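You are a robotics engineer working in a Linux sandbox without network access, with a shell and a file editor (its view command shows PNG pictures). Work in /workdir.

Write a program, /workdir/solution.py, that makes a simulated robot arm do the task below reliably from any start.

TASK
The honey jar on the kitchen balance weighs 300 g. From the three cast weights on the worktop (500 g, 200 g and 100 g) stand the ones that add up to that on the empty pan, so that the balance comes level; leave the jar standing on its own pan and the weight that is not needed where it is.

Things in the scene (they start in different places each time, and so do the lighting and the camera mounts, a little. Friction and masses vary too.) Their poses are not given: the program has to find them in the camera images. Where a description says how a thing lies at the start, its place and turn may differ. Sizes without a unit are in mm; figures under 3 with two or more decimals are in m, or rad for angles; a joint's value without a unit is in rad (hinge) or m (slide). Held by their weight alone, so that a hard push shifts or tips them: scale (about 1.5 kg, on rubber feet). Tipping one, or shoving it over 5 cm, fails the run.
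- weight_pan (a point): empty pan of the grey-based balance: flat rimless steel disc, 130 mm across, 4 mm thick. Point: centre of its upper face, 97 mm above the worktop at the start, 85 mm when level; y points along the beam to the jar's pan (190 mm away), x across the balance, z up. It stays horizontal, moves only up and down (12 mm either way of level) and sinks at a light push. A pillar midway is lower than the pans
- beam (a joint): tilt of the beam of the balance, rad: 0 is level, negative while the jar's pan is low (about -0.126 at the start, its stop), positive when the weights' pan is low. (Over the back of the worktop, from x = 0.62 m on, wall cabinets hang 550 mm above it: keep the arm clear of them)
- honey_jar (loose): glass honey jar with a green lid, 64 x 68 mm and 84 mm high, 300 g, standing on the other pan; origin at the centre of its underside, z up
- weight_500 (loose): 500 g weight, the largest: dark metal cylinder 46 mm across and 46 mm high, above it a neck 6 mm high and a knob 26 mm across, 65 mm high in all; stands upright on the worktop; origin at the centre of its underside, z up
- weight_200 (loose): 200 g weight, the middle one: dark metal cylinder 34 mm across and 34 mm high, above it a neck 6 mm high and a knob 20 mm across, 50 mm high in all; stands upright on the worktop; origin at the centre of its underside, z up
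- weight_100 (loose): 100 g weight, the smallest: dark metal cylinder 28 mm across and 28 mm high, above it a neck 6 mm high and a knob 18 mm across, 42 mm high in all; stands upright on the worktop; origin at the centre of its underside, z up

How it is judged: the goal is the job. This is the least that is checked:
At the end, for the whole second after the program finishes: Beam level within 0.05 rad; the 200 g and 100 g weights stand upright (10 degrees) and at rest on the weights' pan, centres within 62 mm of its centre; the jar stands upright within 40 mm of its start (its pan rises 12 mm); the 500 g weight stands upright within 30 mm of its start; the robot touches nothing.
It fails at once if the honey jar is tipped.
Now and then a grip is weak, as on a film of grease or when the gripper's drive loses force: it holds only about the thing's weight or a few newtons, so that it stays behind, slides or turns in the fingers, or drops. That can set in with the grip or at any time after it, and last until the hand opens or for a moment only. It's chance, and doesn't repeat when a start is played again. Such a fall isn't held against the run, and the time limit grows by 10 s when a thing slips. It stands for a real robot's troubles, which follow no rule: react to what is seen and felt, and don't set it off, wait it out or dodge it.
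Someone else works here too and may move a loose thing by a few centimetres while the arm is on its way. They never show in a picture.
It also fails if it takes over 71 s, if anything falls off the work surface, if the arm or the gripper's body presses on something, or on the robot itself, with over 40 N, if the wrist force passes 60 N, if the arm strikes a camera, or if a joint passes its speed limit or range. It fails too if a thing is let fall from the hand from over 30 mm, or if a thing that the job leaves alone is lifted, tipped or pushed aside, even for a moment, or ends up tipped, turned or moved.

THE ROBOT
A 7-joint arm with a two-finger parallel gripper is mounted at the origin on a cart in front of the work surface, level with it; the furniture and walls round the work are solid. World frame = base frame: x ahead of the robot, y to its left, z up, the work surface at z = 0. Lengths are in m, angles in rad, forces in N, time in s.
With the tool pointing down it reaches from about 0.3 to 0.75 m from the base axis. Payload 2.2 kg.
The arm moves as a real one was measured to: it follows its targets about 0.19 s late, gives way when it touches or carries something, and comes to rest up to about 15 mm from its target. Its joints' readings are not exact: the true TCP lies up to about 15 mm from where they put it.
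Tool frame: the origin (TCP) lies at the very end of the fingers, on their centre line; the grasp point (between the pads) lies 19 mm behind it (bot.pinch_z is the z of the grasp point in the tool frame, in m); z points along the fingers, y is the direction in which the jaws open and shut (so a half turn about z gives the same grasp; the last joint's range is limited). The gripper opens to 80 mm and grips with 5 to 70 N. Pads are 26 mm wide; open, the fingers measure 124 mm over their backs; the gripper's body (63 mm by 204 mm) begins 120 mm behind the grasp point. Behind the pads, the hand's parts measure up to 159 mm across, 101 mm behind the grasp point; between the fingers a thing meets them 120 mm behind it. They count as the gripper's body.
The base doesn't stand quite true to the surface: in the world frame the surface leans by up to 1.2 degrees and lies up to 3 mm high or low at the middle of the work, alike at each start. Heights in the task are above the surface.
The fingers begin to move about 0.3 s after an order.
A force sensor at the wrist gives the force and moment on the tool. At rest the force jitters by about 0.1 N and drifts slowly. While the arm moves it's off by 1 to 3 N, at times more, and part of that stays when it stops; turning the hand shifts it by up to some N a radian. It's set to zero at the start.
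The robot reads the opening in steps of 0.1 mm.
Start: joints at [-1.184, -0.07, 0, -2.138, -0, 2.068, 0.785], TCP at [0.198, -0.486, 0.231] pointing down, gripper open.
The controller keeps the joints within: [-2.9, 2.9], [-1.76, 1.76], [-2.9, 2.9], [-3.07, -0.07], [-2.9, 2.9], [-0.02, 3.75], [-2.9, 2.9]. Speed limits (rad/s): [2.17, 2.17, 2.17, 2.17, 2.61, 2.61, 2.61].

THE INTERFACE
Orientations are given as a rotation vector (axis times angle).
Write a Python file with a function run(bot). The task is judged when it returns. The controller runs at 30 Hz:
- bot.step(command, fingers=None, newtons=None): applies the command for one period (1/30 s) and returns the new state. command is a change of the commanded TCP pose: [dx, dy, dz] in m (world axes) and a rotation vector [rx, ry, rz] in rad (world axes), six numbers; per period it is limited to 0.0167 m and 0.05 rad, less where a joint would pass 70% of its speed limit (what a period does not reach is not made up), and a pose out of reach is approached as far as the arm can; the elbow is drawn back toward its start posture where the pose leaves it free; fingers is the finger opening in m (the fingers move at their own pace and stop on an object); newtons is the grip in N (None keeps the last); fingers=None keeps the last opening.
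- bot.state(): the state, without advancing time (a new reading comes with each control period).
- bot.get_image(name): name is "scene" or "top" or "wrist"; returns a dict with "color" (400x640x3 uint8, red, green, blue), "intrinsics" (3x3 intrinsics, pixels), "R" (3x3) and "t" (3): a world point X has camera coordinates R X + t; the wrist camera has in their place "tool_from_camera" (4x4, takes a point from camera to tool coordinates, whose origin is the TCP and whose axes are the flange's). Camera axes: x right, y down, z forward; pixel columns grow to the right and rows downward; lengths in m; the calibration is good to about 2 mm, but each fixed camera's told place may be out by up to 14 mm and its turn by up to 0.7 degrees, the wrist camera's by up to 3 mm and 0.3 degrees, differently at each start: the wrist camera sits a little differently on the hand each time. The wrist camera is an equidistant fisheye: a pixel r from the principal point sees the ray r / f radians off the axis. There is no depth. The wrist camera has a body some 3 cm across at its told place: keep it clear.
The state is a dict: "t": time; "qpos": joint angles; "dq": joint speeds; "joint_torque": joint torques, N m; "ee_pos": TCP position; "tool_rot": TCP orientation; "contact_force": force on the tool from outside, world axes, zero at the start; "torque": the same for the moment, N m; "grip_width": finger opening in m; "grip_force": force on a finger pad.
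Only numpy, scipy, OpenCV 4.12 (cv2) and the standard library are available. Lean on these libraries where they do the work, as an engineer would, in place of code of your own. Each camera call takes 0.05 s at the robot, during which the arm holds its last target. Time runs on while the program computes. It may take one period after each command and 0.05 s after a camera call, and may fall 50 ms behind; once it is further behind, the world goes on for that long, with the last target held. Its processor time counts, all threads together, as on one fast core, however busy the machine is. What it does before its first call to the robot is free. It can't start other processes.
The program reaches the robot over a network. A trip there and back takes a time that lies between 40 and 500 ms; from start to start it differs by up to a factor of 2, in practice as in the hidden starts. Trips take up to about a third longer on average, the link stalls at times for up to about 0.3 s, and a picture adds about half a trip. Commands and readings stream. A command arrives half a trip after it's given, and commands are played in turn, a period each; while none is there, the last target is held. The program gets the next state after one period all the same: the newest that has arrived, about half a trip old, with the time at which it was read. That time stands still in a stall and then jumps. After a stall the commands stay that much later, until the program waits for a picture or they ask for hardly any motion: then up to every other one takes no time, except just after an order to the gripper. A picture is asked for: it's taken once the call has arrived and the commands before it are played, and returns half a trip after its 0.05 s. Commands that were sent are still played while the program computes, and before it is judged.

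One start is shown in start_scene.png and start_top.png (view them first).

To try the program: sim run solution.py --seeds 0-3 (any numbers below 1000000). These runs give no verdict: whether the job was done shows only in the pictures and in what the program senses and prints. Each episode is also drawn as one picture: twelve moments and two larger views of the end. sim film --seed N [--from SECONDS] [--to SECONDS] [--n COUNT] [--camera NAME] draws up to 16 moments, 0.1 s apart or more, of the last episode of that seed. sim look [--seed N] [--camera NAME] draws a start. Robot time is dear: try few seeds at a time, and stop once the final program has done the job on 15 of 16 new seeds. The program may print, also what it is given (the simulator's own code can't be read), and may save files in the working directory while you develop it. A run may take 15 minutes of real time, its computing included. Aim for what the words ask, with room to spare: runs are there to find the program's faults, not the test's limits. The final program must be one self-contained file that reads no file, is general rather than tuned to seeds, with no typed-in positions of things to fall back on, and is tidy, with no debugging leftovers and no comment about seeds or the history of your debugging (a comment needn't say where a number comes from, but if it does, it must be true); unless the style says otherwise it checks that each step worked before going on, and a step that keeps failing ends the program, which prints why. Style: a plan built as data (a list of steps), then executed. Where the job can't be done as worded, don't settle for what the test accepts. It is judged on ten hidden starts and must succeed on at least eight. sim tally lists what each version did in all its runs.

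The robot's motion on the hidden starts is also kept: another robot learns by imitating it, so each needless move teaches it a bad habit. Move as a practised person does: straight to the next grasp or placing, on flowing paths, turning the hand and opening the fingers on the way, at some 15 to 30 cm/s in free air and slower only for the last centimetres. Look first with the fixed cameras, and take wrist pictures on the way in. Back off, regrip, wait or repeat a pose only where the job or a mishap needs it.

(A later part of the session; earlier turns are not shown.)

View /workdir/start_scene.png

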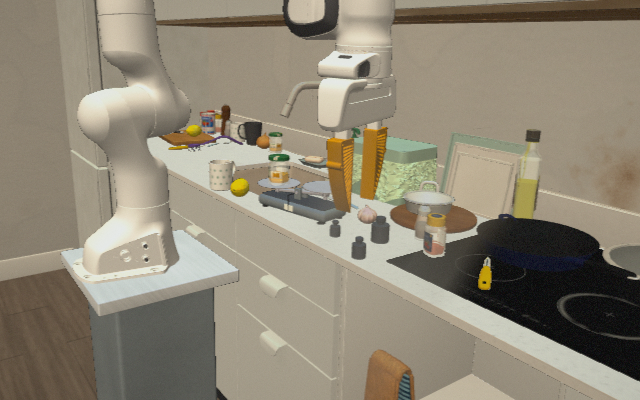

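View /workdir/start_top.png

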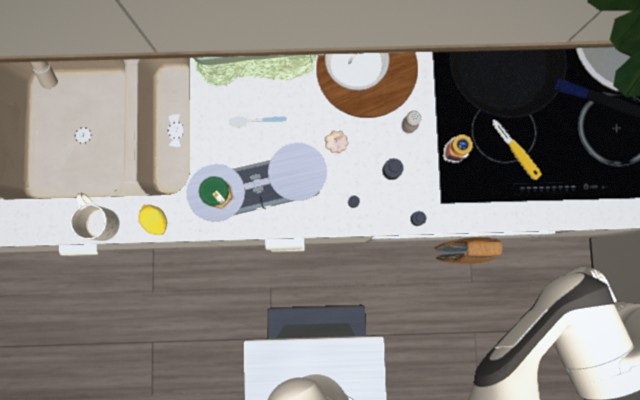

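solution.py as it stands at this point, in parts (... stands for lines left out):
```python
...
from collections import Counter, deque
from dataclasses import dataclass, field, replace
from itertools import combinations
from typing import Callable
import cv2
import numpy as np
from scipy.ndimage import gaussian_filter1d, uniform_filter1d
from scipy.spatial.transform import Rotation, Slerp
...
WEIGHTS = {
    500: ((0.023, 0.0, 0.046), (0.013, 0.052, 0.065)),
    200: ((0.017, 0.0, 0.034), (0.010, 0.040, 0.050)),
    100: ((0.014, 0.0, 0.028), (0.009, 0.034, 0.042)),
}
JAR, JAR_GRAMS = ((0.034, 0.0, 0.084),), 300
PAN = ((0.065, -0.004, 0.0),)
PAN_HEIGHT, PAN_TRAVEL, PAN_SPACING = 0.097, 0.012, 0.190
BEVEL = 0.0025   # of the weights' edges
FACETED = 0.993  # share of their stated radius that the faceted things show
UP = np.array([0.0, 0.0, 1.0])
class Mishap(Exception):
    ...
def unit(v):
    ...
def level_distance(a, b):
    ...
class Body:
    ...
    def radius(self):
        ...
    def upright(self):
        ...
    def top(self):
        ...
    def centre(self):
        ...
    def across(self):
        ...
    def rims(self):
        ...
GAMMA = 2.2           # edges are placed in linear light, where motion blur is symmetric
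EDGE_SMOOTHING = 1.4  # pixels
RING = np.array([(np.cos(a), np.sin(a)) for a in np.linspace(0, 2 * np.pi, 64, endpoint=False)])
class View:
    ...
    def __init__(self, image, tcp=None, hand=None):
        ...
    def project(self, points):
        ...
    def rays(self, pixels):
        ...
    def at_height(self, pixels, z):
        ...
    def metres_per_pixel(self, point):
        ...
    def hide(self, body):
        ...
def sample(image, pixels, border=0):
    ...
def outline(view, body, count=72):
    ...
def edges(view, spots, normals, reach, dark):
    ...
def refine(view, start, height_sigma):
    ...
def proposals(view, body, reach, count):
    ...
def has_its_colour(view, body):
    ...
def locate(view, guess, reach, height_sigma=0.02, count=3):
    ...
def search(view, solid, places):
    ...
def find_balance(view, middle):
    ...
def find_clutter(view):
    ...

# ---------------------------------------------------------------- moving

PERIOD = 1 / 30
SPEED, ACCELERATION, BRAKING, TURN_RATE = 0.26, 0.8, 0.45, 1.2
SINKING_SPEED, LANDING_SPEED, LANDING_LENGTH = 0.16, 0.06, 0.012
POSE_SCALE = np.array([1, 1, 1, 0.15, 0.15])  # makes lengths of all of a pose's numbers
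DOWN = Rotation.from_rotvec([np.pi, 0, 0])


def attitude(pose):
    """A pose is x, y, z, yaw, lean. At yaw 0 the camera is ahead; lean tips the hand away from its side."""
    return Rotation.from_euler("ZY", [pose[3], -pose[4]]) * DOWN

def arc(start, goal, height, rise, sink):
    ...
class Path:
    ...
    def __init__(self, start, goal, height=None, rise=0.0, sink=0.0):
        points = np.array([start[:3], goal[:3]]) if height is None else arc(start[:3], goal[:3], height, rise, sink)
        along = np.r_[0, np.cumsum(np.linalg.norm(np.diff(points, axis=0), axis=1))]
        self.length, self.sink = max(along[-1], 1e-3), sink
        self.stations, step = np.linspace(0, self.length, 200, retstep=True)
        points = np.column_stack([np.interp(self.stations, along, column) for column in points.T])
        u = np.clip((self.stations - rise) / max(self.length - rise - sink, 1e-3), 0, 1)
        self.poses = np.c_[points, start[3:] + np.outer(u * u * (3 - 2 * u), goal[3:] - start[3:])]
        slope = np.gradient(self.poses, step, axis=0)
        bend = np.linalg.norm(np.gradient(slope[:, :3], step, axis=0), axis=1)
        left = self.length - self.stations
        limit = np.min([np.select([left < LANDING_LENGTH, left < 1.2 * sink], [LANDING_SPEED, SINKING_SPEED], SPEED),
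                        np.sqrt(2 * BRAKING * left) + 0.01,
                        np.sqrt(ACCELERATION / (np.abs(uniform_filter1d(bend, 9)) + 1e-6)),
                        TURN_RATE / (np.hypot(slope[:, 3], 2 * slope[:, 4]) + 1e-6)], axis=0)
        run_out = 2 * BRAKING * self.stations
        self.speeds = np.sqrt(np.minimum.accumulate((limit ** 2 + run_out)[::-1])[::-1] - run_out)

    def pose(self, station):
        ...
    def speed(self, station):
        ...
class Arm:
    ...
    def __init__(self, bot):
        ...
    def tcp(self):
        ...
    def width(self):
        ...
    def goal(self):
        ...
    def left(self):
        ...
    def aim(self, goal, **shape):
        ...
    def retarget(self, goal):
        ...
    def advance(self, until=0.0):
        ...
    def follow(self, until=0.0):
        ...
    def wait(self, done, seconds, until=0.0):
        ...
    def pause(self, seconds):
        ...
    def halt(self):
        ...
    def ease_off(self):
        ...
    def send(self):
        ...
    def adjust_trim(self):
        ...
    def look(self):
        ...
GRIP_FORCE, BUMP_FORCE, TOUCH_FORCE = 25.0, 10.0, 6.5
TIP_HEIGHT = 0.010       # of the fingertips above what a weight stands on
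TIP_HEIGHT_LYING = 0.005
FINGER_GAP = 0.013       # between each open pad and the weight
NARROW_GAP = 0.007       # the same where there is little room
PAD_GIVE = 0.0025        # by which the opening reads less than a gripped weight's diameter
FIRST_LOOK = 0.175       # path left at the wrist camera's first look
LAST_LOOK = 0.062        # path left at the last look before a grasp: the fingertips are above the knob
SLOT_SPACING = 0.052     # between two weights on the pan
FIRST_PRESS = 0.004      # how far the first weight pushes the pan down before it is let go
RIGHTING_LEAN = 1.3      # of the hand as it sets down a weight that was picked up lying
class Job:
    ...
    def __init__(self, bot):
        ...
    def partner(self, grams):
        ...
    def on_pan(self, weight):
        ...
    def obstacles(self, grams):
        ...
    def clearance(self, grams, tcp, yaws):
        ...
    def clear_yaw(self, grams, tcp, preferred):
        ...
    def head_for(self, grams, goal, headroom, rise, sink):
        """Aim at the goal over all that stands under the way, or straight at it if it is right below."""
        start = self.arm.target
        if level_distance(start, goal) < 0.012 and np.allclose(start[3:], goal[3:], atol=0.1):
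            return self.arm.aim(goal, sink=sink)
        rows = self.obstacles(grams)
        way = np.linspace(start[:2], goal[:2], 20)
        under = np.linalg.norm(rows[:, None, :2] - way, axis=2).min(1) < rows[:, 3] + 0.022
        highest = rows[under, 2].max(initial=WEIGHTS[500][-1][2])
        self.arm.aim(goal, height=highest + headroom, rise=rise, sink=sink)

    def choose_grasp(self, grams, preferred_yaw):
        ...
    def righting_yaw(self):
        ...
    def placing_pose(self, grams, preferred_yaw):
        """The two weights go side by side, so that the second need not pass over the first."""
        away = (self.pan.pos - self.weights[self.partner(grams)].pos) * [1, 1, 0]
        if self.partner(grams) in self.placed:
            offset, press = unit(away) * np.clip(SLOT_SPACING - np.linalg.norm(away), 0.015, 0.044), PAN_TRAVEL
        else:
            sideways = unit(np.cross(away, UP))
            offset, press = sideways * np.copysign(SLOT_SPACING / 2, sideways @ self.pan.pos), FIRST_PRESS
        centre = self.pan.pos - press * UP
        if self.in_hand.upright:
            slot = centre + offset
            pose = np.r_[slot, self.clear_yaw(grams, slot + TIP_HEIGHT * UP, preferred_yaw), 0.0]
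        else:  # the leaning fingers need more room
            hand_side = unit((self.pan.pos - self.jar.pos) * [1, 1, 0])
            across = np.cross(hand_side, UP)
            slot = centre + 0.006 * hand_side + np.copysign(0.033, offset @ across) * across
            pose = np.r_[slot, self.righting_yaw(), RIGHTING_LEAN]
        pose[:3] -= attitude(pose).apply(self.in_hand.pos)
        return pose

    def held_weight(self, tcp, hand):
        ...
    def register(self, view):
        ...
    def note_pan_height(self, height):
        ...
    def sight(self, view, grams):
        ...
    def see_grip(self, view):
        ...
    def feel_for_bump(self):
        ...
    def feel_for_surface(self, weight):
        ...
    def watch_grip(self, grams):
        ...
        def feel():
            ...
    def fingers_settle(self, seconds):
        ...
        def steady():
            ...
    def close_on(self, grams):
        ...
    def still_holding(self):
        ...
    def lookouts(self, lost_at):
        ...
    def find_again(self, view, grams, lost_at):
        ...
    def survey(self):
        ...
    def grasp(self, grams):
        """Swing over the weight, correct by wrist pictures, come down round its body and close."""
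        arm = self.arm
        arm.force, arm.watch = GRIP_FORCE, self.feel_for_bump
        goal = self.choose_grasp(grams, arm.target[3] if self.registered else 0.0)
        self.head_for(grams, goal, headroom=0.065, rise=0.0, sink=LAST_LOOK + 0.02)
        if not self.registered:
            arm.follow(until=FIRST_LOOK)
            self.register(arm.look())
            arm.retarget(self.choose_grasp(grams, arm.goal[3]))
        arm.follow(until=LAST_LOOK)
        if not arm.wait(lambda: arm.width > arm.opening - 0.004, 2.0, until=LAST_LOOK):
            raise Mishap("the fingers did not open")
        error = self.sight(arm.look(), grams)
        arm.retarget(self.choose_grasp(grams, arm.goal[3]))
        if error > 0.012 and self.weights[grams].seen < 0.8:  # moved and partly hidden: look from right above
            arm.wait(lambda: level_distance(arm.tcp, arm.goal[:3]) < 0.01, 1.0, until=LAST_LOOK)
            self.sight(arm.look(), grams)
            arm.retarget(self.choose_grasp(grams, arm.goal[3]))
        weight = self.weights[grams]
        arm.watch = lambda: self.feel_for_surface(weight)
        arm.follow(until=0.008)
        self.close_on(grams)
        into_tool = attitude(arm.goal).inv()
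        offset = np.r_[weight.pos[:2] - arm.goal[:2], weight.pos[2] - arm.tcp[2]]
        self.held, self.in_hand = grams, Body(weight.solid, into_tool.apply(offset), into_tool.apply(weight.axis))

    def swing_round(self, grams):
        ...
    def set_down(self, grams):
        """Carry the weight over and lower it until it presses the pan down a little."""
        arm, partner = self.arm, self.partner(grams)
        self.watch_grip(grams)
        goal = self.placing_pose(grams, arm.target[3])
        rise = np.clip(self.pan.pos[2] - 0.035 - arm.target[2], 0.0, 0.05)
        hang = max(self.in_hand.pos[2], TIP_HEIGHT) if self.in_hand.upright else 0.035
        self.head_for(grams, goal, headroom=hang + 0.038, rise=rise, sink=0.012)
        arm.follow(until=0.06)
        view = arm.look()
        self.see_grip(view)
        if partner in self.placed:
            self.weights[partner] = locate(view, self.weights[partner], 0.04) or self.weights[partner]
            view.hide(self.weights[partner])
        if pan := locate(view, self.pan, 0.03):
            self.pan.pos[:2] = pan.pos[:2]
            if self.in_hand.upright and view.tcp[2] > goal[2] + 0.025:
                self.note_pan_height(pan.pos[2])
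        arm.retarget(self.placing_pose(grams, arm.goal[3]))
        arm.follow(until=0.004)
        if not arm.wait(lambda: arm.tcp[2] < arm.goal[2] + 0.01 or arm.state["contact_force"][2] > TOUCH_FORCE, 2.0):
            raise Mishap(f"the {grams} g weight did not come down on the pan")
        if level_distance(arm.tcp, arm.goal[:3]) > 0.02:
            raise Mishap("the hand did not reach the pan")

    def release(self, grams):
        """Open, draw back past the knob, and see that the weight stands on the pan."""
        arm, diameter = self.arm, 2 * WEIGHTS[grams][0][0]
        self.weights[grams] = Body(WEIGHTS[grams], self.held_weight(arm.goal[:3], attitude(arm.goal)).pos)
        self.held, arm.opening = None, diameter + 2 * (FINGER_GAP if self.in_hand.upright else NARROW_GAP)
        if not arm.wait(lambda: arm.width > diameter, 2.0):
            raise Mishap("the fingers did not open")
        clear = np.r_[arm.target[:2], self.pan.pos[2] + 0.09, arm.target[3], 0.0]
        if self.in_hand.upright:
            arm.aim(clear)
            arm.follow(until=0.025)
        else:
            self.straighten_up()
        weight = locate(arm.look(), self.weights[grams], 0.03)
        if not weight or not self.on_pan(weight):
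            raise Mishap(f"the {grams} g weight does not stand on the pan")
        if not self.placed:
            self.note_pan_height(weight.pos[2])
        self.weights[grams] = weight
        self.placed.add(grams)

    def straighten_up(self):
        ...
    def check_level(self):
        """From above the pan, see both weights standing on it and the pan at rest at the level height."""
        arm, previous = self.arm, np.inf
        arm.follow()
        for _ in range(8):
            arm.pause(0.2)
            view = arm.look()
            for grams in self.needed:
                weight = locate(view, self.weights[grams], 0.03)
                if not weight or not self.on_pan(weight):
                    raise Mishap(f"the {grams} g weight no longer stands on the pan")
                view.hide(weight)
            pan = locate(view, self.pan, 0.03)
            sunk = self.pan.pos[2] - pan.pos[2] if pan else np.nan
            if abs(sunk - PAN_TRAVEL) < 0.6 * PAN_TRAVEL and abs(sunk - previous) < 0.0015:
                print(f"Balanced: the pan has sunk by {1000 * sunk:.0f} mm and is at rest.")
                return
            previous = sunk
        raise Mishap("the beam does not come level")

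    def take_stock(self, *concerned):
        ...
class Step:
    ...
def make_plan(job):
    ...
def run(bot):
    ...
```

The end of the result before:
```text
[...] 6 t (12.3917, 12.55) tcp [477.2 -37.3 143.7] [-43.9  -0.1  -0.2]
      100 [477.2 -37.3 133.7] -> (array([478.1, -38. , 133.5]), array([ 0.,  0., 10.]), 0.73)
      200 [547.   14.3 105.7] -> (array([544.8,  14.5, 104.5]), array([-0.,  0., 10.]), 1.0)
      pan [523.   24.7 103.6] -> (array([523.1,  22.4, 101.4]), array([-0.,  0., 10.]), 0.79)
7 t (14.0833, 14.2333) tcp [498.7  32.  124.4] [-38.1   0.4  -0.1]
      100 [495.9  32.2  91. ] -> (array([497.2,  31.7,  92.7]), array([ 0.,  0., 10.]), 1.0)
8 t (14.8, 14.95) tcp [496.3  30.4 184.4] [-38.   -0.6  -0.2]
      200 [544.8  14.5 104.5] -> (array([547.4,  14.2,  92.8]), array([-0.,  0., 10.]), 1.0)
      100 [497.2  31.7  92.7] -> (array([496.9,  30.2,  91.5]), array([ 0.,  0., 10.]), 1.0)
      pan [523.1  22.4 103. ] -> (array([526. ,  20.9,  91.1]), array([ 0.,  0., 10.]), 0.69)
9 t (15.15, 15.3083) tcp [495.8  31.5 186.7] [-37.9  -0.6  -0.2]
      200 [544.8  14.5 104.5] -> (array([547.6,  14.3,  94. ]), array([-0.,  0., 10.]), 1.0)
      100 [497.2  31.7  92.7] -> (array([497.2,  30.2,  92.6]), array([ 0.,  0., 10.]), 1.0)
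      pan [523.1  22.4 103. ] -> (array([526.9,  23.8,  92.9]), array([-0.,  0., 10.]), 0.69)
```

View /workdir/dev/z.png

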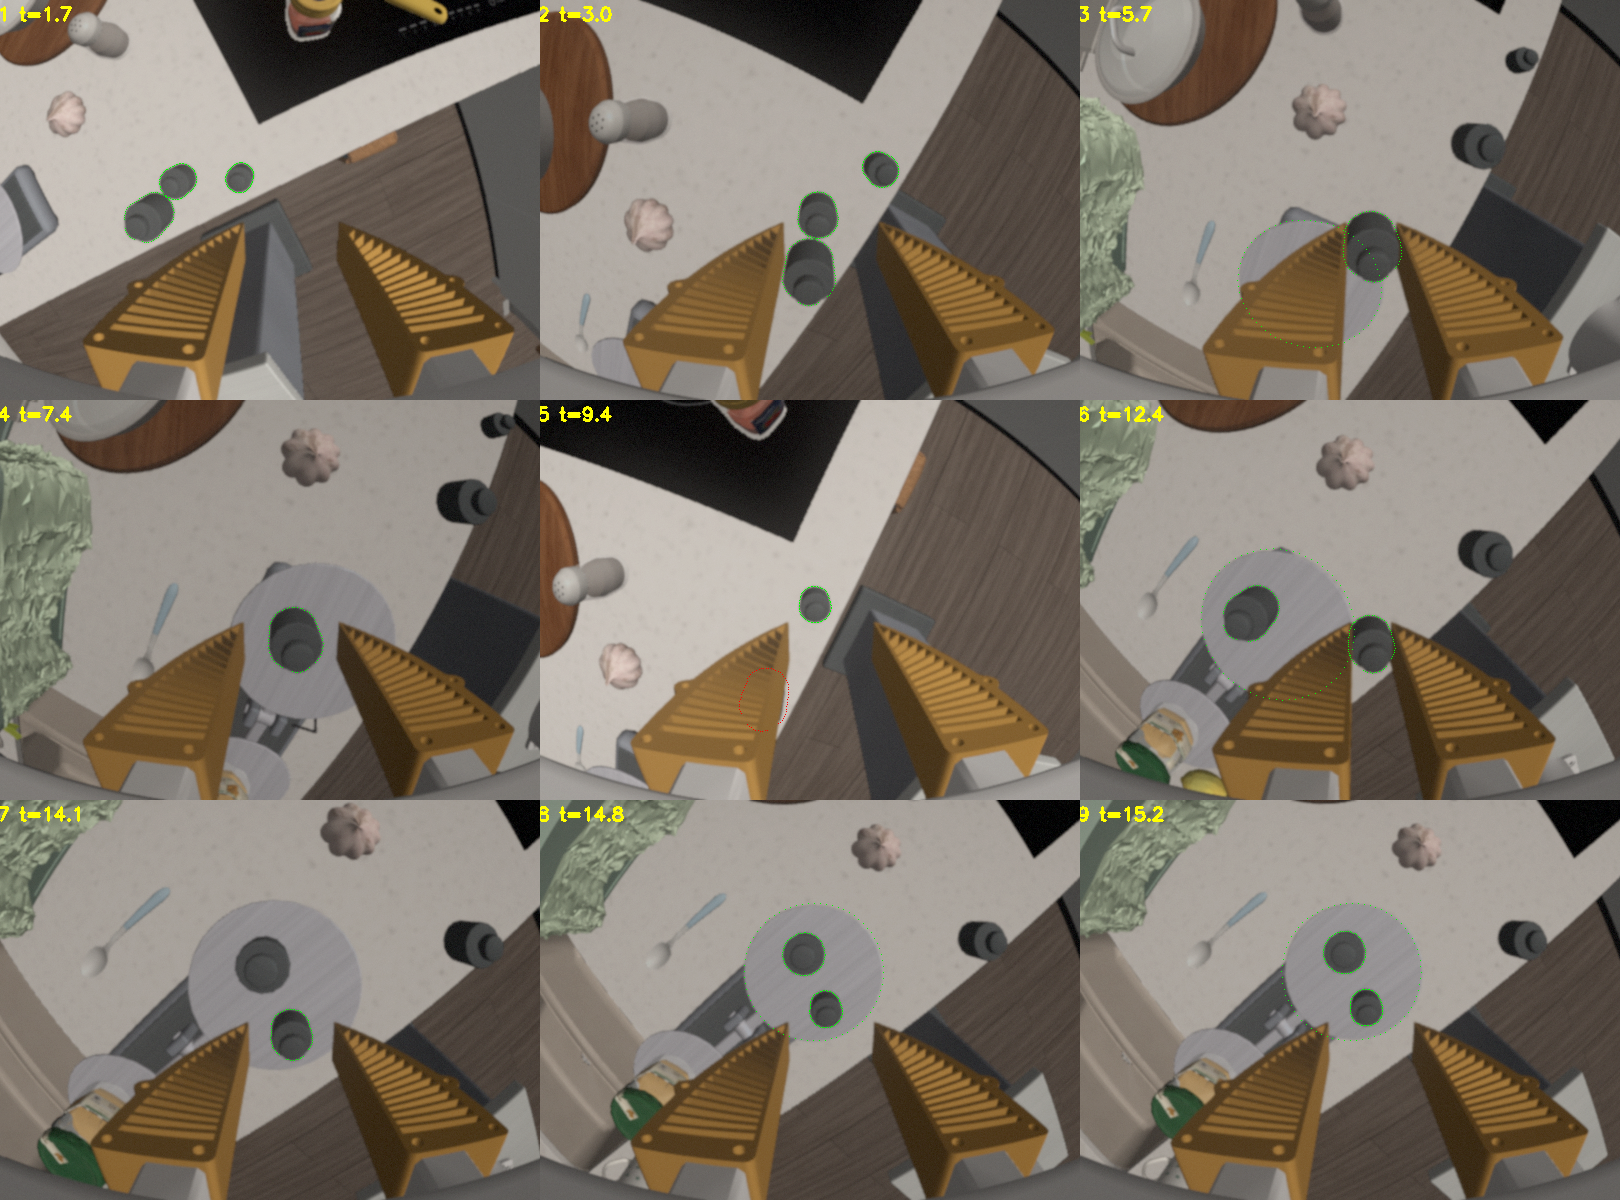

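```bash
cd /workdir; python3 - <<'E'
s=open('solution.py').read()
def rep(a,b):
    global s
    assert s.count(a)==1,a
    s=s.replace(a,b)
rep('''        if pan := locate(view, self.pan, 0.03):
            self.pan.pos[:2] = pan.pos[:2]
            if self.in_hand.upright and view.tcp[2] > goal[2] + 0.025:
                self.note_pan_height(pan.pos[2])
''','''        if pan := locate(view, self.pan, 0.045, height_sigma=0.0003):
            self.pan.pos[:2] = pan.pos[:2]
''')
rep('''        arm.watch = lambda: self.feel_for_surface(weight)
''','''        if weight.upright and not self.placed and weight.top < self.pan.pos[2]:
            self.note_pan_height(weight.pos[2] + PAN_HEIGHT)
        arm.watch = lambda: self.feel_for_surface(weight)
''')
a=s.index("            for grams in self.needed:\n                weight = locate");b=s.index("                print(f\"Balanced")
s=s[:a]+'''            for grams in self.needed:
                weight = locate(view, self.weights[grams], 0.03)
                if not weight or not self.on_pan(weight):
                    raise Mishap(f"the {grams} g weight no longer stands on the pan")
                self.weights[grams] = weight
            sunk = self.pan.pos[2] - np.mean([self.weights[grams].pos[2] for grams in self.needed])
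            if abs(sunk - PAN_TRAVEL) < PAN_TRAVEL / 2 and abs(sunk - previous) < 0.002:
'''+s[b:]
rep("self.arm.aim(goal, height=highest + headroom,","self.arm.aim(goal, height=max(highest + headroom, goal[2] + 1.45 * sink),")
rep("headroom=0.065","headroom=0.035")
rep("DOWN = Rotation","# The wrist reaches up among the wall cabinets with the TCP both further out and higher than this.\nCABINET_X, CABINET_Z = 0.56, 0.15\nDOWN = Rotation")
rep("        along = np.r_[0, np.cumsum(np.linalg.norm(np.diff(points","        points[1:, 0] = np.minimum(points[1:, 0], CABINET_X + 2 * np.maximum(CABINET_Z - points[1:, 2], 0))\n        along = np.r_[0, np.cumsum(np.linalg.norm(np.diff(points")
rep('''            offset, press = sideways * np.copysign(SLOT_SPACING / 2, sideways @ self.pan.pos), FIRST_PRESS
''','''            outwards = np.clip(CABINET_X - self.pan.pos[0], 0.014, SLOT_SPACING / 2)
            offset, press = sideways * np.copysign(outwards, sideways @ self.pan.pos), FIRST_PRESS
''')
rep("self.pan.pos[2] + 0.09, arm.target[3], 0.0]","self.pan.pos[2] + 0.085, arm.target[3], 0.0]");rep("arm.follow(until=0.025)","arm.follow(until=0.022)")
open('solution.py','w').write(s)
E
sed -n '/^# -* the job/,$p' solution.py; wc solution.py; awk 'length>120' solution.py
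```

```text
# ---------------------------------------------------------------- the job

GRIP_FORCE, BUMP_FORCE, TOUCH_FORCE = 25.0, 10.0, 6.5
TIP_HEIGHT = 0.010       # of the fingertips above what a weight stands on
TIP_HEIGHT_LYING = 0.005
FINGER_GAP = 0.013       # between each open pad and the weight
NARROW_GAP = 0.007       # the same where there is little room
PAD_GIVE = 0.0025        # by which the opening reads less than a gripped weight's diameter
FIRST_LOOK = 0.175       # path left at the wrist camera's first look
LAST_LOOK = 0.062        # path left at the last look before a grasp: the fingertips are above the knob
SLOT_SPACING = 0.052     # between two weights on the pan
FIRST_PRESS = 0.004      # how far the first weight pushes the pan down before it is let go
RIGHTING_LEAN = 1.3      # of the hand as it sets down a weight that was picked up lying


class Job:
    """What is known of the scene, and the steps that change it."""

    def __init__(self, bot):
        self.bot, self.arm = bot, Arm(bot)
        self.needed = next(pair for pair in combinations(WEIGHTS, 2) if sum(pair) == JAR_GRAMS)
        self.weights, self.placed = {}, set()
        self.pan = self.jar = self.clutter = None  # the pan is kept at its upper stop
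        self.pan_heights = []                      # the readings of that stop's height so far
        self.registered = False                    # whether the layout is in the wrist camera's terms
        self.held = self.in_hand = None            # the held weight's grams, and its pose in the tool frame

    # ---- geometry

    def partner(self, grams):
        return JAR_GRAMS - grams

    def on_pan(self, weight):
        return (weight.upright and level_distance(weight.pos, self.pan.pos) < 0.052
                and weight.pos[2] > self.pan.pos[2] - 3 * PAN_TRAVEL)

    def obstacles(self, grams):
        """Rows of x, y, top, radius for all that stands about, apart from this weight."""
        bodies = [self.pan, self.jar] + [body for key, body in self.weights.items() if key != grams]
        rows = [(*body.centre[:2], body.top, body.radius) for body in bodies]
        return np.vstack([rows, np.c_[self.clutter, np.zeros(len(self.clutter))]])

    def clearance(self, grams, tcp, yaws):
        """For each yaw, the room (up to a comfortable 17 mm) that the open hand has at `tcp`."""
        rows = self.obstacles(grams)
        rows = rows[(rows[:, 2] > tcp[2] + 0.005) & (level_distance(rows[:, :3], tcp) < 0.25)]
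        offset, above, radius = rows[:, :2] - tcp[:2], rows[:, 2] - tcp[2], rows[:, 3]
        meets_body = above > 0.12
        half_length = np.where(meets_body, 0.102, WEIGHTS[grams][0][0] + FINGER_GAP + 0.012 + 0.24 * above)
        half_width = np.where(meets_body, 0.032, 0.015)
        ahead, aside = np.c_[np.cos(yaws), np.sin(yaws)], np.c_[-np.sin(yaws), np.cos(yaws)]
        gap = np.hypot(np.maximum(np.abs(ahead @ offset.T) - half_width, 0),
                       np.maximum(np.abs(aside @ offset.T) - half_length, 0)) - radius
        return gap.min(axis=1, initial=0.017)

    def clear_yaw(self, grams, tcp, preferred):
        """A yaw near the preferred one that leaves the open hand room at `tcp`."""
        yaws = np.arctan2(tcp[1], tcp[0]) + np.radians(np.arange(-90, 91, 3))
        return yaws[np.argmax(self.clearance(grams, tcp, yaws) - 0.004 * (yaws - preferred) ** 2)]

    def head_for(self, grams, goal, headroom, rise, sink):
        """Aim at the goal over all that stands under the way, or straight at it if it is right below."""
        start = self.arm.target
        if level_distance(start, goal) < 0.012 and np.allclose(start[3:], goal[3:], atol=0.1):
            return self.arm.aim(goal, sink=sink)
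        rows = self.obstacles(grams)
        way = np.linspace(start[:2], goal[:2], 20)
        under = np.linalg.norm(rows[:, None, :2] - way, axis=2).min(1) < rows[:, 3] + 0.022
        highest = rows[under, 2].max(initial=WEIGHTS[500][-1][2])
        self.arm.aim(goal, height=max(highest + headroom, goal[2] + 1.45 * sink), rise=rise, sink=sink)

    def choose_grasp(self, grams, preferred_yaw):
        """The pose for grasping the weight; the fingers are set to an opening that fits there."""
        weight = self.weights[grams]
        if weight.upright:
            tcp = weight.pos + TIP_HEIGHT * UP
            yaw = self.clear_yaw(grams, tcp, preferred_yaw)
        else:
            tcp = weight.centre + 0.005 * weight.axis + (TIP_HEIGHT_LYING - weight.radius) * UP
            mid_range = np.arctan2(tcp[1], tcp[0]) + np.pi / 4  # the yaw with the last joint at zero
            knob_side = np.arctan2(weight.axis[1], weight.axis[0])
            yaw = mid_range + np.clip((knob_side - mid_range + np.pi) % (2 * np.pi) - np.pi, -2.75, 2.75)
        room = self.clearance(grams, tcp, [yaw])[0]
        if room < -0.018:
            raise Mishap(f"there is no room for the fingers round the {grams} g weight")
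        self.arm.opening = 2 * (weight.radius + (FINGER_GAP if room > 0.003 else NARROW_GAP))
        return np.r_[tcp, yaw, 0.0]

    def righting_yaw(self):
        """The yaw at which a leaning hand lies along the beam, on the side away from the jar."""
        beam = self.jar.pos - self.pan.pos
        return np.arctan2(beam[1], beam[0])

    def placing_pose(self, grams, preferred_yaw):
        """The two weights go side by side, so that the second need not pass over the first."""
        away = (self.pan.pos - self.weights[self.partner(grams)].pos) * [1, 1, 0]
        if self.partner(grams) in self.placed:
            offset, press = unit(away) * np.clip(SLOT_SPACING - np.linalg.norm(away), 0.015, 0.044), PAN_TRAVEL
        else:
            sideways = unit(np.cross(away, UP))
            outwards = np.clip(CABINET_X - self.pan.pos[0], 0.014, SLOT_SPACING / 2)
            offset, press = sideways * np.copysign(outwards, sideways @ self.pan.pos), FIRST_PRESS
        centre = self.pan.pos - press * UP
        if self.in_hand.upright:
            slot = centre + offset
            pose = np.r_[slot, self.clear_yaw(grams, slot + TIP_HEIGHT * UP, preferred_yaw), 0.0]
        else:  # the leaning fingers need more room
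            hand_side = unit((self.pan.pos - self.jar.pos) * [1, 1, 0])
            across = np.cross(hand_side, UP)
            slot = centre + 0.006 * hand_side + np.copysign(0.033, offset @ across) * across
            pose = np.r_[slot, self.righting_yaw(), RIGHTING_LEAN]
        pose[:3] -= attitude(pose).apply(self.in_hand.pos)
        return pose

    def held_weight(self, tcp, hand):
        return Body(self.in_hand.solid, tcp + hand.apply(self.in_hand.pos), hand.apply(self.in_hand.axis))

    # ---- looking and feeling

    def register(self, view):
        """Shift the top camera's layout to where the wrist camera sees the weights."""
        fits = {grams: fit for grams, body in self.weights.items() if (fit := locate(view, body, 0.08))}
        if fits:
            shift = np.median([fit.pos - self.weights[grams].pos for grams, fit in fits.items()], axis=0)
            for body in (self.pan, self.jar, *self.weights.values()):
                body.pos = body.pos + shift
            self.clutter, self.registered = self.clutter + shift, True
            self.note_pan_height(self.pan.pos[2])
            self.weights.update(fits)

    def note_pan_height(self, height):
        self.pan_heights.append(height)
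        self.pan.pos[2] = np.mean(self.pan_heights)

    def sight(self, view, grams):
        """Find this weight afresh, and note any other that has been moved; returns how far off it was."""
        fit = locate(view, self.weights[grams], 0.07)
        if not fit:
            raise Mishap(f"the {grams} g weight is not under the hand")
        view.hide(fit)
        for key in set(WEIGHTS) - self.placed - {grams}:
            other = locate(view, self.weights[key], 0.05)
            if other and level_distance(other.pos, self.weights[key].pos) > 0.012:
                self.weights[key] = other
        error, self.weights[grams] = level_distance(fit.pos, self.weights[grams].pos), fit
        return error

    def see_grip(self, view):
        """Note if the held weight has slid down in the fingers."""
        expected = self.held_weight(view.tcp, view.hand)
        fit = locate(view, expected, 0.015) if self.in_hand.upright else None
        if fit and fit.pos[2] < expected.pos[2] - 0.006:
            self.in_hand.pos = view.hand.inv().apply(fit.pos - view.tcp)
        view.hide(fit or expected)

    def feel_for_bump(self):
        if self.arm.state["contact_force"][2] > BUMP_FORCE:
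            self.arm.ease_off()
            raise Mishap("the hand bumped into something")

    def feel_for_surface(self, weight):
        """Fingertips that meet what the weight rests on have arrived; any other touch is a bump."""
        arm = self.arm
        if arm.state["contact_force"][2] > TOUCH_FORCE and arm.tcp[2] < weight.centre[2]:
            weight.pos[2] = arm.tcp[2] + (0.0 if weight.upright else weight.radius)
            arm.ease_off()
        else:
            self.feel_for_bump()

    def watch_grip(self, grams):
        """From now on, break off if the fingers close any further or the hand bumps."""
        gripped = self.arm.width

        def feel():
            if self.arm.width < gripped - 0.004:
                raise Mishap(f"the {grams} g weight slipped")
            self.feel_for_bump()

        self.arm.watch = feel

    def fingers_settle(self, seconds):
        """Wait until the opening has stopped changing."""
        readings = {}

        def steady():
            readings[self.arm.state["t"]] = self.arm.width
            return len(readings) >= 3 and np.ptp(list(readings.values())[-3:]) < 0.0006

        self.arm.wait(steady, seconds)

    def close_on(self, grams):
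        """Shut the fingers on the weight's body; a grip that feels weak is opened and taken again."""
        arm, diameter = self.arm, 2 * WEIGHTS[grams][0][0]
        for _ in range(3):
            arm.opening = 0.0
            arm.wait(lambda: arm.width < diameter + 0.002, 1.5)
            self.fingers_settle(0.4)
            if abs(arm.width + PAD_GIVE - diameter) > 0.004:
                raise Mishap(f"the fingers did not close on the {grams} g weight")
            if arm.wait(lambda: arm.state["grip_force"] > GRIP_FORCE / 2, 0.2):
                return
            arm.opening = diameter + 2 * NARROW_GAP
            arm.wait(lambda: arm.width > diameter + NARROW_GAP, 1.0)
        raise Mishap(f"the grip on the {grams} g weight stays weak")

    def still_holding(self):
        """Whether a weight is still in the hand, be it only by its knob."""
        if not self.held:
            return False
        self.fingers_settle(0.6)
        (radius, _, _), (knob_radius, knob_bottom, _) = WEIGHTS[self.held]
        if self.in_hand.upright and self.arm.width < 2 * (radius - PAD_GIVE):
            self.in_hand.pos[2] = max(self.in_hand.pos[2], knob_bottom)
        return self.arm.width > 2 * knob_radius - 3 * PAD_GIVE

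    def lookouts(self, lost_at):
        """Poses to search from: first right above where the hand is, then higher and further back."""
        here, pan = self.arm.target, self.pan.pos
        safe_height = pan[2] + (0.07 if level_distance(here[:3], pan) < 0.11 else 0.01)
        towards_jar = unit((self.jar.pos - pan)[:2])
        return [np.r_[here[:2], max(here[2], safe_height), here[3], 0.0],
                *(np.r_[lost_at[:2] - [0.04, 0] - back * towards_jar, pan[2] + 0.11, 0.0, 0.0] for back in (0, 0.12))]

    def find_again(self, view, grams, lost_at):
        """Look for a weight where it last stood, below where it was lost, and on the pan."""
        below = np.r_[lost_at[:2], self.pan.pos[2] - PAN_HEIGHT]
        last = self.weights[grams]
        places = [(last.pos if last.upright else last.centre - last.radius * UP, 0.06),
                  (below, 0.18), (self.pan.pos - PAN_TRAVEL / 2 * UP, 0.07)]
        weight = search(view, WEIGHTS[grams], places)
        for _ in range(12):
            if not weight or weight.upright:
                break
            self.arm.pause(0.3)
            before, weight = weight, locate(self.arm.look(), weight, 0.08)
            if weight and level_distance(weight.pos, before.pos) < 0.003:  # it has stopped rolling
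                break
        return weight

    # ---- steps

    def survey(self):
        """Find everything in the top camera's picture."""
        view = View(self.bot.get_image("top"))
        middle = view.at_height(view.principal, 0.0)[0]
        pan, jar = find_balance(view, middle)
        view.hide(pan)
        for grams, solid in WEIGHTS.items():
            self.weights[grams] = locate(view, Body(solid, middle), 0.7, 0.001, count=8)
            if not self.weights[grams]:
                raise Mishap(f"the {grams} g weight is not in the top picture")
            view.hide(self.weights[grams])
        self.pan, self.jar, self.clutter = pan, jar, find_clutter(view)

    def grasp(self, grams):
        """Swing over the weight, correct by wrist pictures, come down round its body and close."""
        arm = self.arm
        arm.force, arm.watch = GRIP_FORCE, self.feel_for_bump
        goal = self.choose_grasp(grams, arm.target[3] if self.registered else 0.0)
        self.head_for(grams, goal, headroom=0.035, rise=0.0, sink=LAST_LOOK + 0.02)
        if not self.registered:
            arm.follow(until=FIRST_LOOK)
            self.register(arm.look())
            arm.retarget(self.choose_grasp(grams, arm.goal[3]))
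        arm.follow(until=LAST_LOOK)
        if not arm.wait(lambda: arm.width > arm.opening - 0.004, 2.0, until=LAST_LOOK):
            raise Mishap("the fingers did not open")
        error = self.sight(arm.look(), grams)
        arm.retarget(self.choose_grasp(grams, arm.goal[3]))
        if error > 0.012 and self.weights[grams].seen < 0.8:  # moved and partly hidden: look from right above
            arm.wait(lambda: level_distance(arm.tcp, arm.goal[:3]) < 0.01, 1.0, until=LAST_LOOK)
            self.sight(arm.look(), grams)
            arm.retarget(self.choose_grasp(grams, arm.goal[3]))
        weight = self.weights[grams]
        if weight.upright and not self.placed and weight.top < self.pan.pos[2]:
            self.note_pan_height(weight.pos[2] + PAN_HEIGHT)
        arm.watch = lambda: self.feel_for_surface(weight)
        arm.follow(until=0.008)
        self.close_on(grams)
        into_tool = attitude(arm.goal).inv()
        offset = np.r_[weight.pos[:2] - arm.goal[:2], weight.pos[2] - arm.tcp[2]]
        self.held, self.in_hand = grams, Body(weight.solid, into_tool.apply(offset), into_tool.apply(weight.axis))

    def swing_round(self, grams):
        """Lift a lying weight and turn it until its knob points along the beam."""
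        arm = self.arm
        self.watch_grip(grams)
        arm.aim(np.r_[arm.target[:2], self.pan.pos[2] + 0.075, self.righting_yaw(), 0.0], rise=0.1)
        arm.follow()

    def set_down(self, grams):
        """Carry the weight over and lower it until it presses the pan down a little."""
        arm, partner = self.arm, self.partner(grams)
        self.watch_grip(grams)
        goal = self.placing_pose(grams, arm.target[3])
        rise = np.clip(self.pan.pos[2] - 0.035 - arm.target[2], 0.0, 0.05)
        hang = max(self.in_hand.pos[2], TIP_HEIGHT) if self.in_hand.upright else 0.035
        self.head_for(grams, goal, headroom=hang + 0.038, rise=rise, sink=0.012)
        arm.follow(until=0.06)
        view = arm.look()
        self.see_grip(view)
        if partner in self.placed:
            self.weights[partner] = locate(view, self.weights[partner], 0.04) or self.weights[partner]
            view.hide(self.weights[partner])
        if pan := locate(view, self.pan, 0.045, height_sigma=0.0003):
            self.pan.pos[:2] = pan.pos[:2]
        arm.retarget(self.placing_pose(grams, arm.goal[3]))
        arm.follow(until=0.004)
        if not arm.wait(lambda: arm.tcp[2] < arm.goal[2] + 0.01 or arm.state["contact_force"][2] > TOUCH_FORCE, 2.0):
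            raise Mishap(f"the {grams} g weight did not come down on the pan")
        if level_distance(arm.tcp, arm.goal[:3]) > 0.02:
            raise Mishap("the hand did not reach the pan")

    def release(self, grams):
        """Open, draw back past the knob, and see that the weight stands on the pan."""
        arm, diameter = self.arm, 2 * WEIGHTS[grams][0][0]
        self.weights[grams] = Body(WEIGHTS[grams], self.held_weight(arm.goal[:3], attitude(arm.goal)).pos)
        self.held, arm.opening = None, diameter + 2 * (FINGER_GAP if self.in_hand.upright else NARROW_GAP)
        if not arm.wait(lambda: arm.width > diameter, 2.0):
            raise Mishap("the fingers did not open")
        clear = np.r_[arm.target[:2], self.pan.pos[2] + 0.085, arm.target[3], 0.0]
        if self.in_hand.upright:
            arm.aim(clear)
            arm.follow(until=0.022)
        else:
            self.straighten_up()
        weight = locate(arm.look(), self.weights[grams], 0.03)
        if not weight or not self.on_pan(weight):
            raise Mishap(f"the {grams} g weight does not stand on the pan")
        if not self.placed:
            self.note_pan_height(weight.pos[2])
        self.weights[grams] = weight
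        self.placed.add(grams)

    def straighten_up(self):
        """Let the leaning hand's fingers open, lift it off the weight and point it down again."""
        arm = self.arm
        self.fingers_settle(0.6)
        back = arm.target[:3] - attitude(arm.target).apply([0, 0, 0.03])
        arm.aim(np.r_[back[:2], self.pan.pos[2] + 0.1, arm.target[3], 0.0], rise=0.04)
        arm.follow()

    def check_level(self):
        """From above the pan, see both weights standing on it and the pan at rest at the level height."""
        arm, previous = self.arm, np.inf
        arm.follow()
        for _ in range(8):
            arm.pause(0.2)
            view = arm.look()
            for grams in self.needed:
                weight = locate(view, self.weights[grams], 0.03)
                if not weight or not self.on_pan(weight):
                    raise Mishap(f"the {grams} g weight no longer stands on the pan")
                self.weights[grams] = weight
            sunk = self.pan.pos[2] - np.mean([self.weights[grams].pos[2] for grams in self.needed])
            if abs(sunk - PAN_TRAVEL) < PAN_TRAVEL / 2 and abs(sunk - previous) < 0.002:
                print(f"Balanced: the pan has sunk by {1000 * sunk:.0f} mm and is at rest.")
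                return
            previous = sunk
        raise Mishap("the beam does not come level")

    def take_stock(self, *concerned):
        """After a mishap: feel what the hand holds; if nothing, find the weights concerned again."""
        arm, lost_at = self.arm, self.arm.tcp
        arm.halt()
        if self.still_holding():
            return
        was_closing = arm.opening == 0.0
        self.held, arm.opening = None, 2 * (WEIGHTS[max(self.needed)][0][0] + FINGER_GAP)
        if was_closing and arm.width > 0.01:  # the fingers are round something: let them come free of it
            arm.pause(0.4)
            arm.wait(lambda: arm.width > arm.opening - 0.015, 1.0)
        missing = set(concerned or self.needed)
        for pose in self.lookouts(lost_at):
            arm.aim(pose, height=pose[2], rise=max(pose[2] - arm.target[2] - 0.05, 0.0))
            arm.follow()
            view = arm.look()
            for grams, last in self.weights.items():
                if (fit := locate(view, last, 0.02)) and fit.support > 0.75:
                    self.weights[grams] = fit
                    missing.discard(grams)
                    view.hide(fit)
            for grams in sorted(missing):
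                if fit := self.find_again(view, grams, lost_at):
                    self.weights[grams] = fit
                    missing.discard(grams)
            if not missing:
                self.placed = {grams for grams in self.needed if self.on_pan(self.weights[grams])}
                return
        raise Mishap(f"the {max(missing)} g weight is nowhere to be seen")


# ---------------------------------------------------------------- the plan

@dataclass
class Step:
    name: str
    action: Callable
    weights: tuple = ()  # the action's arguments
    tries: int = 4


def make_plan(job):
    """The steps that remain, from what is known now; a weight already in the hand comes first."""
    plan = [] if job.pan else [Step("survey the worktop", Job.survey)]
    for grams in sorted(set(job.needed) - job.placed, key=lambda grams: (grams != job.held, -grams)):
        if grams != job.held:
            plan.append(Step(f"grasp {grams} g", Job.grasp, (grams,)))
            if job.pan and not job.weights[grams].upright:
                plan.append(Step(f"swing {grams} g round", Job.swing_round, (grams,)))
        plan.append(Step(f"set down {grams} g", Job.set_down, (grams,)))
        plan.append(Step(f"release {grams} g", Job.release, (grams,)))
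    return plan + [Step("check the beam", Job.check_level, tries=2)]


def run(bot):
    job, failures = Job(bot), Counter()
    plan = make_plan(job)
    while plan:
        step = plan.pop(0)
        try:
            step.action(job, *step.weights)
            if step.action is Job.take_stock:
                plan = make_plan(job)
        except Mishap as why:
            print(f"{step.name}: {why}")
            failures[step.name] += 1
            if failures[step.name] == step.tries:
                print(f"Giving up: '{step.name}' has failed {step.tries} times.")
                break
            plan = [Step("take stock", Job.take_stock, step.weights, tries=2)] if job.pan else make_plan(job)
        finally:
            job.arm.watch = None
    job.arm.halt()
  908  5127 44588 solution.py
```

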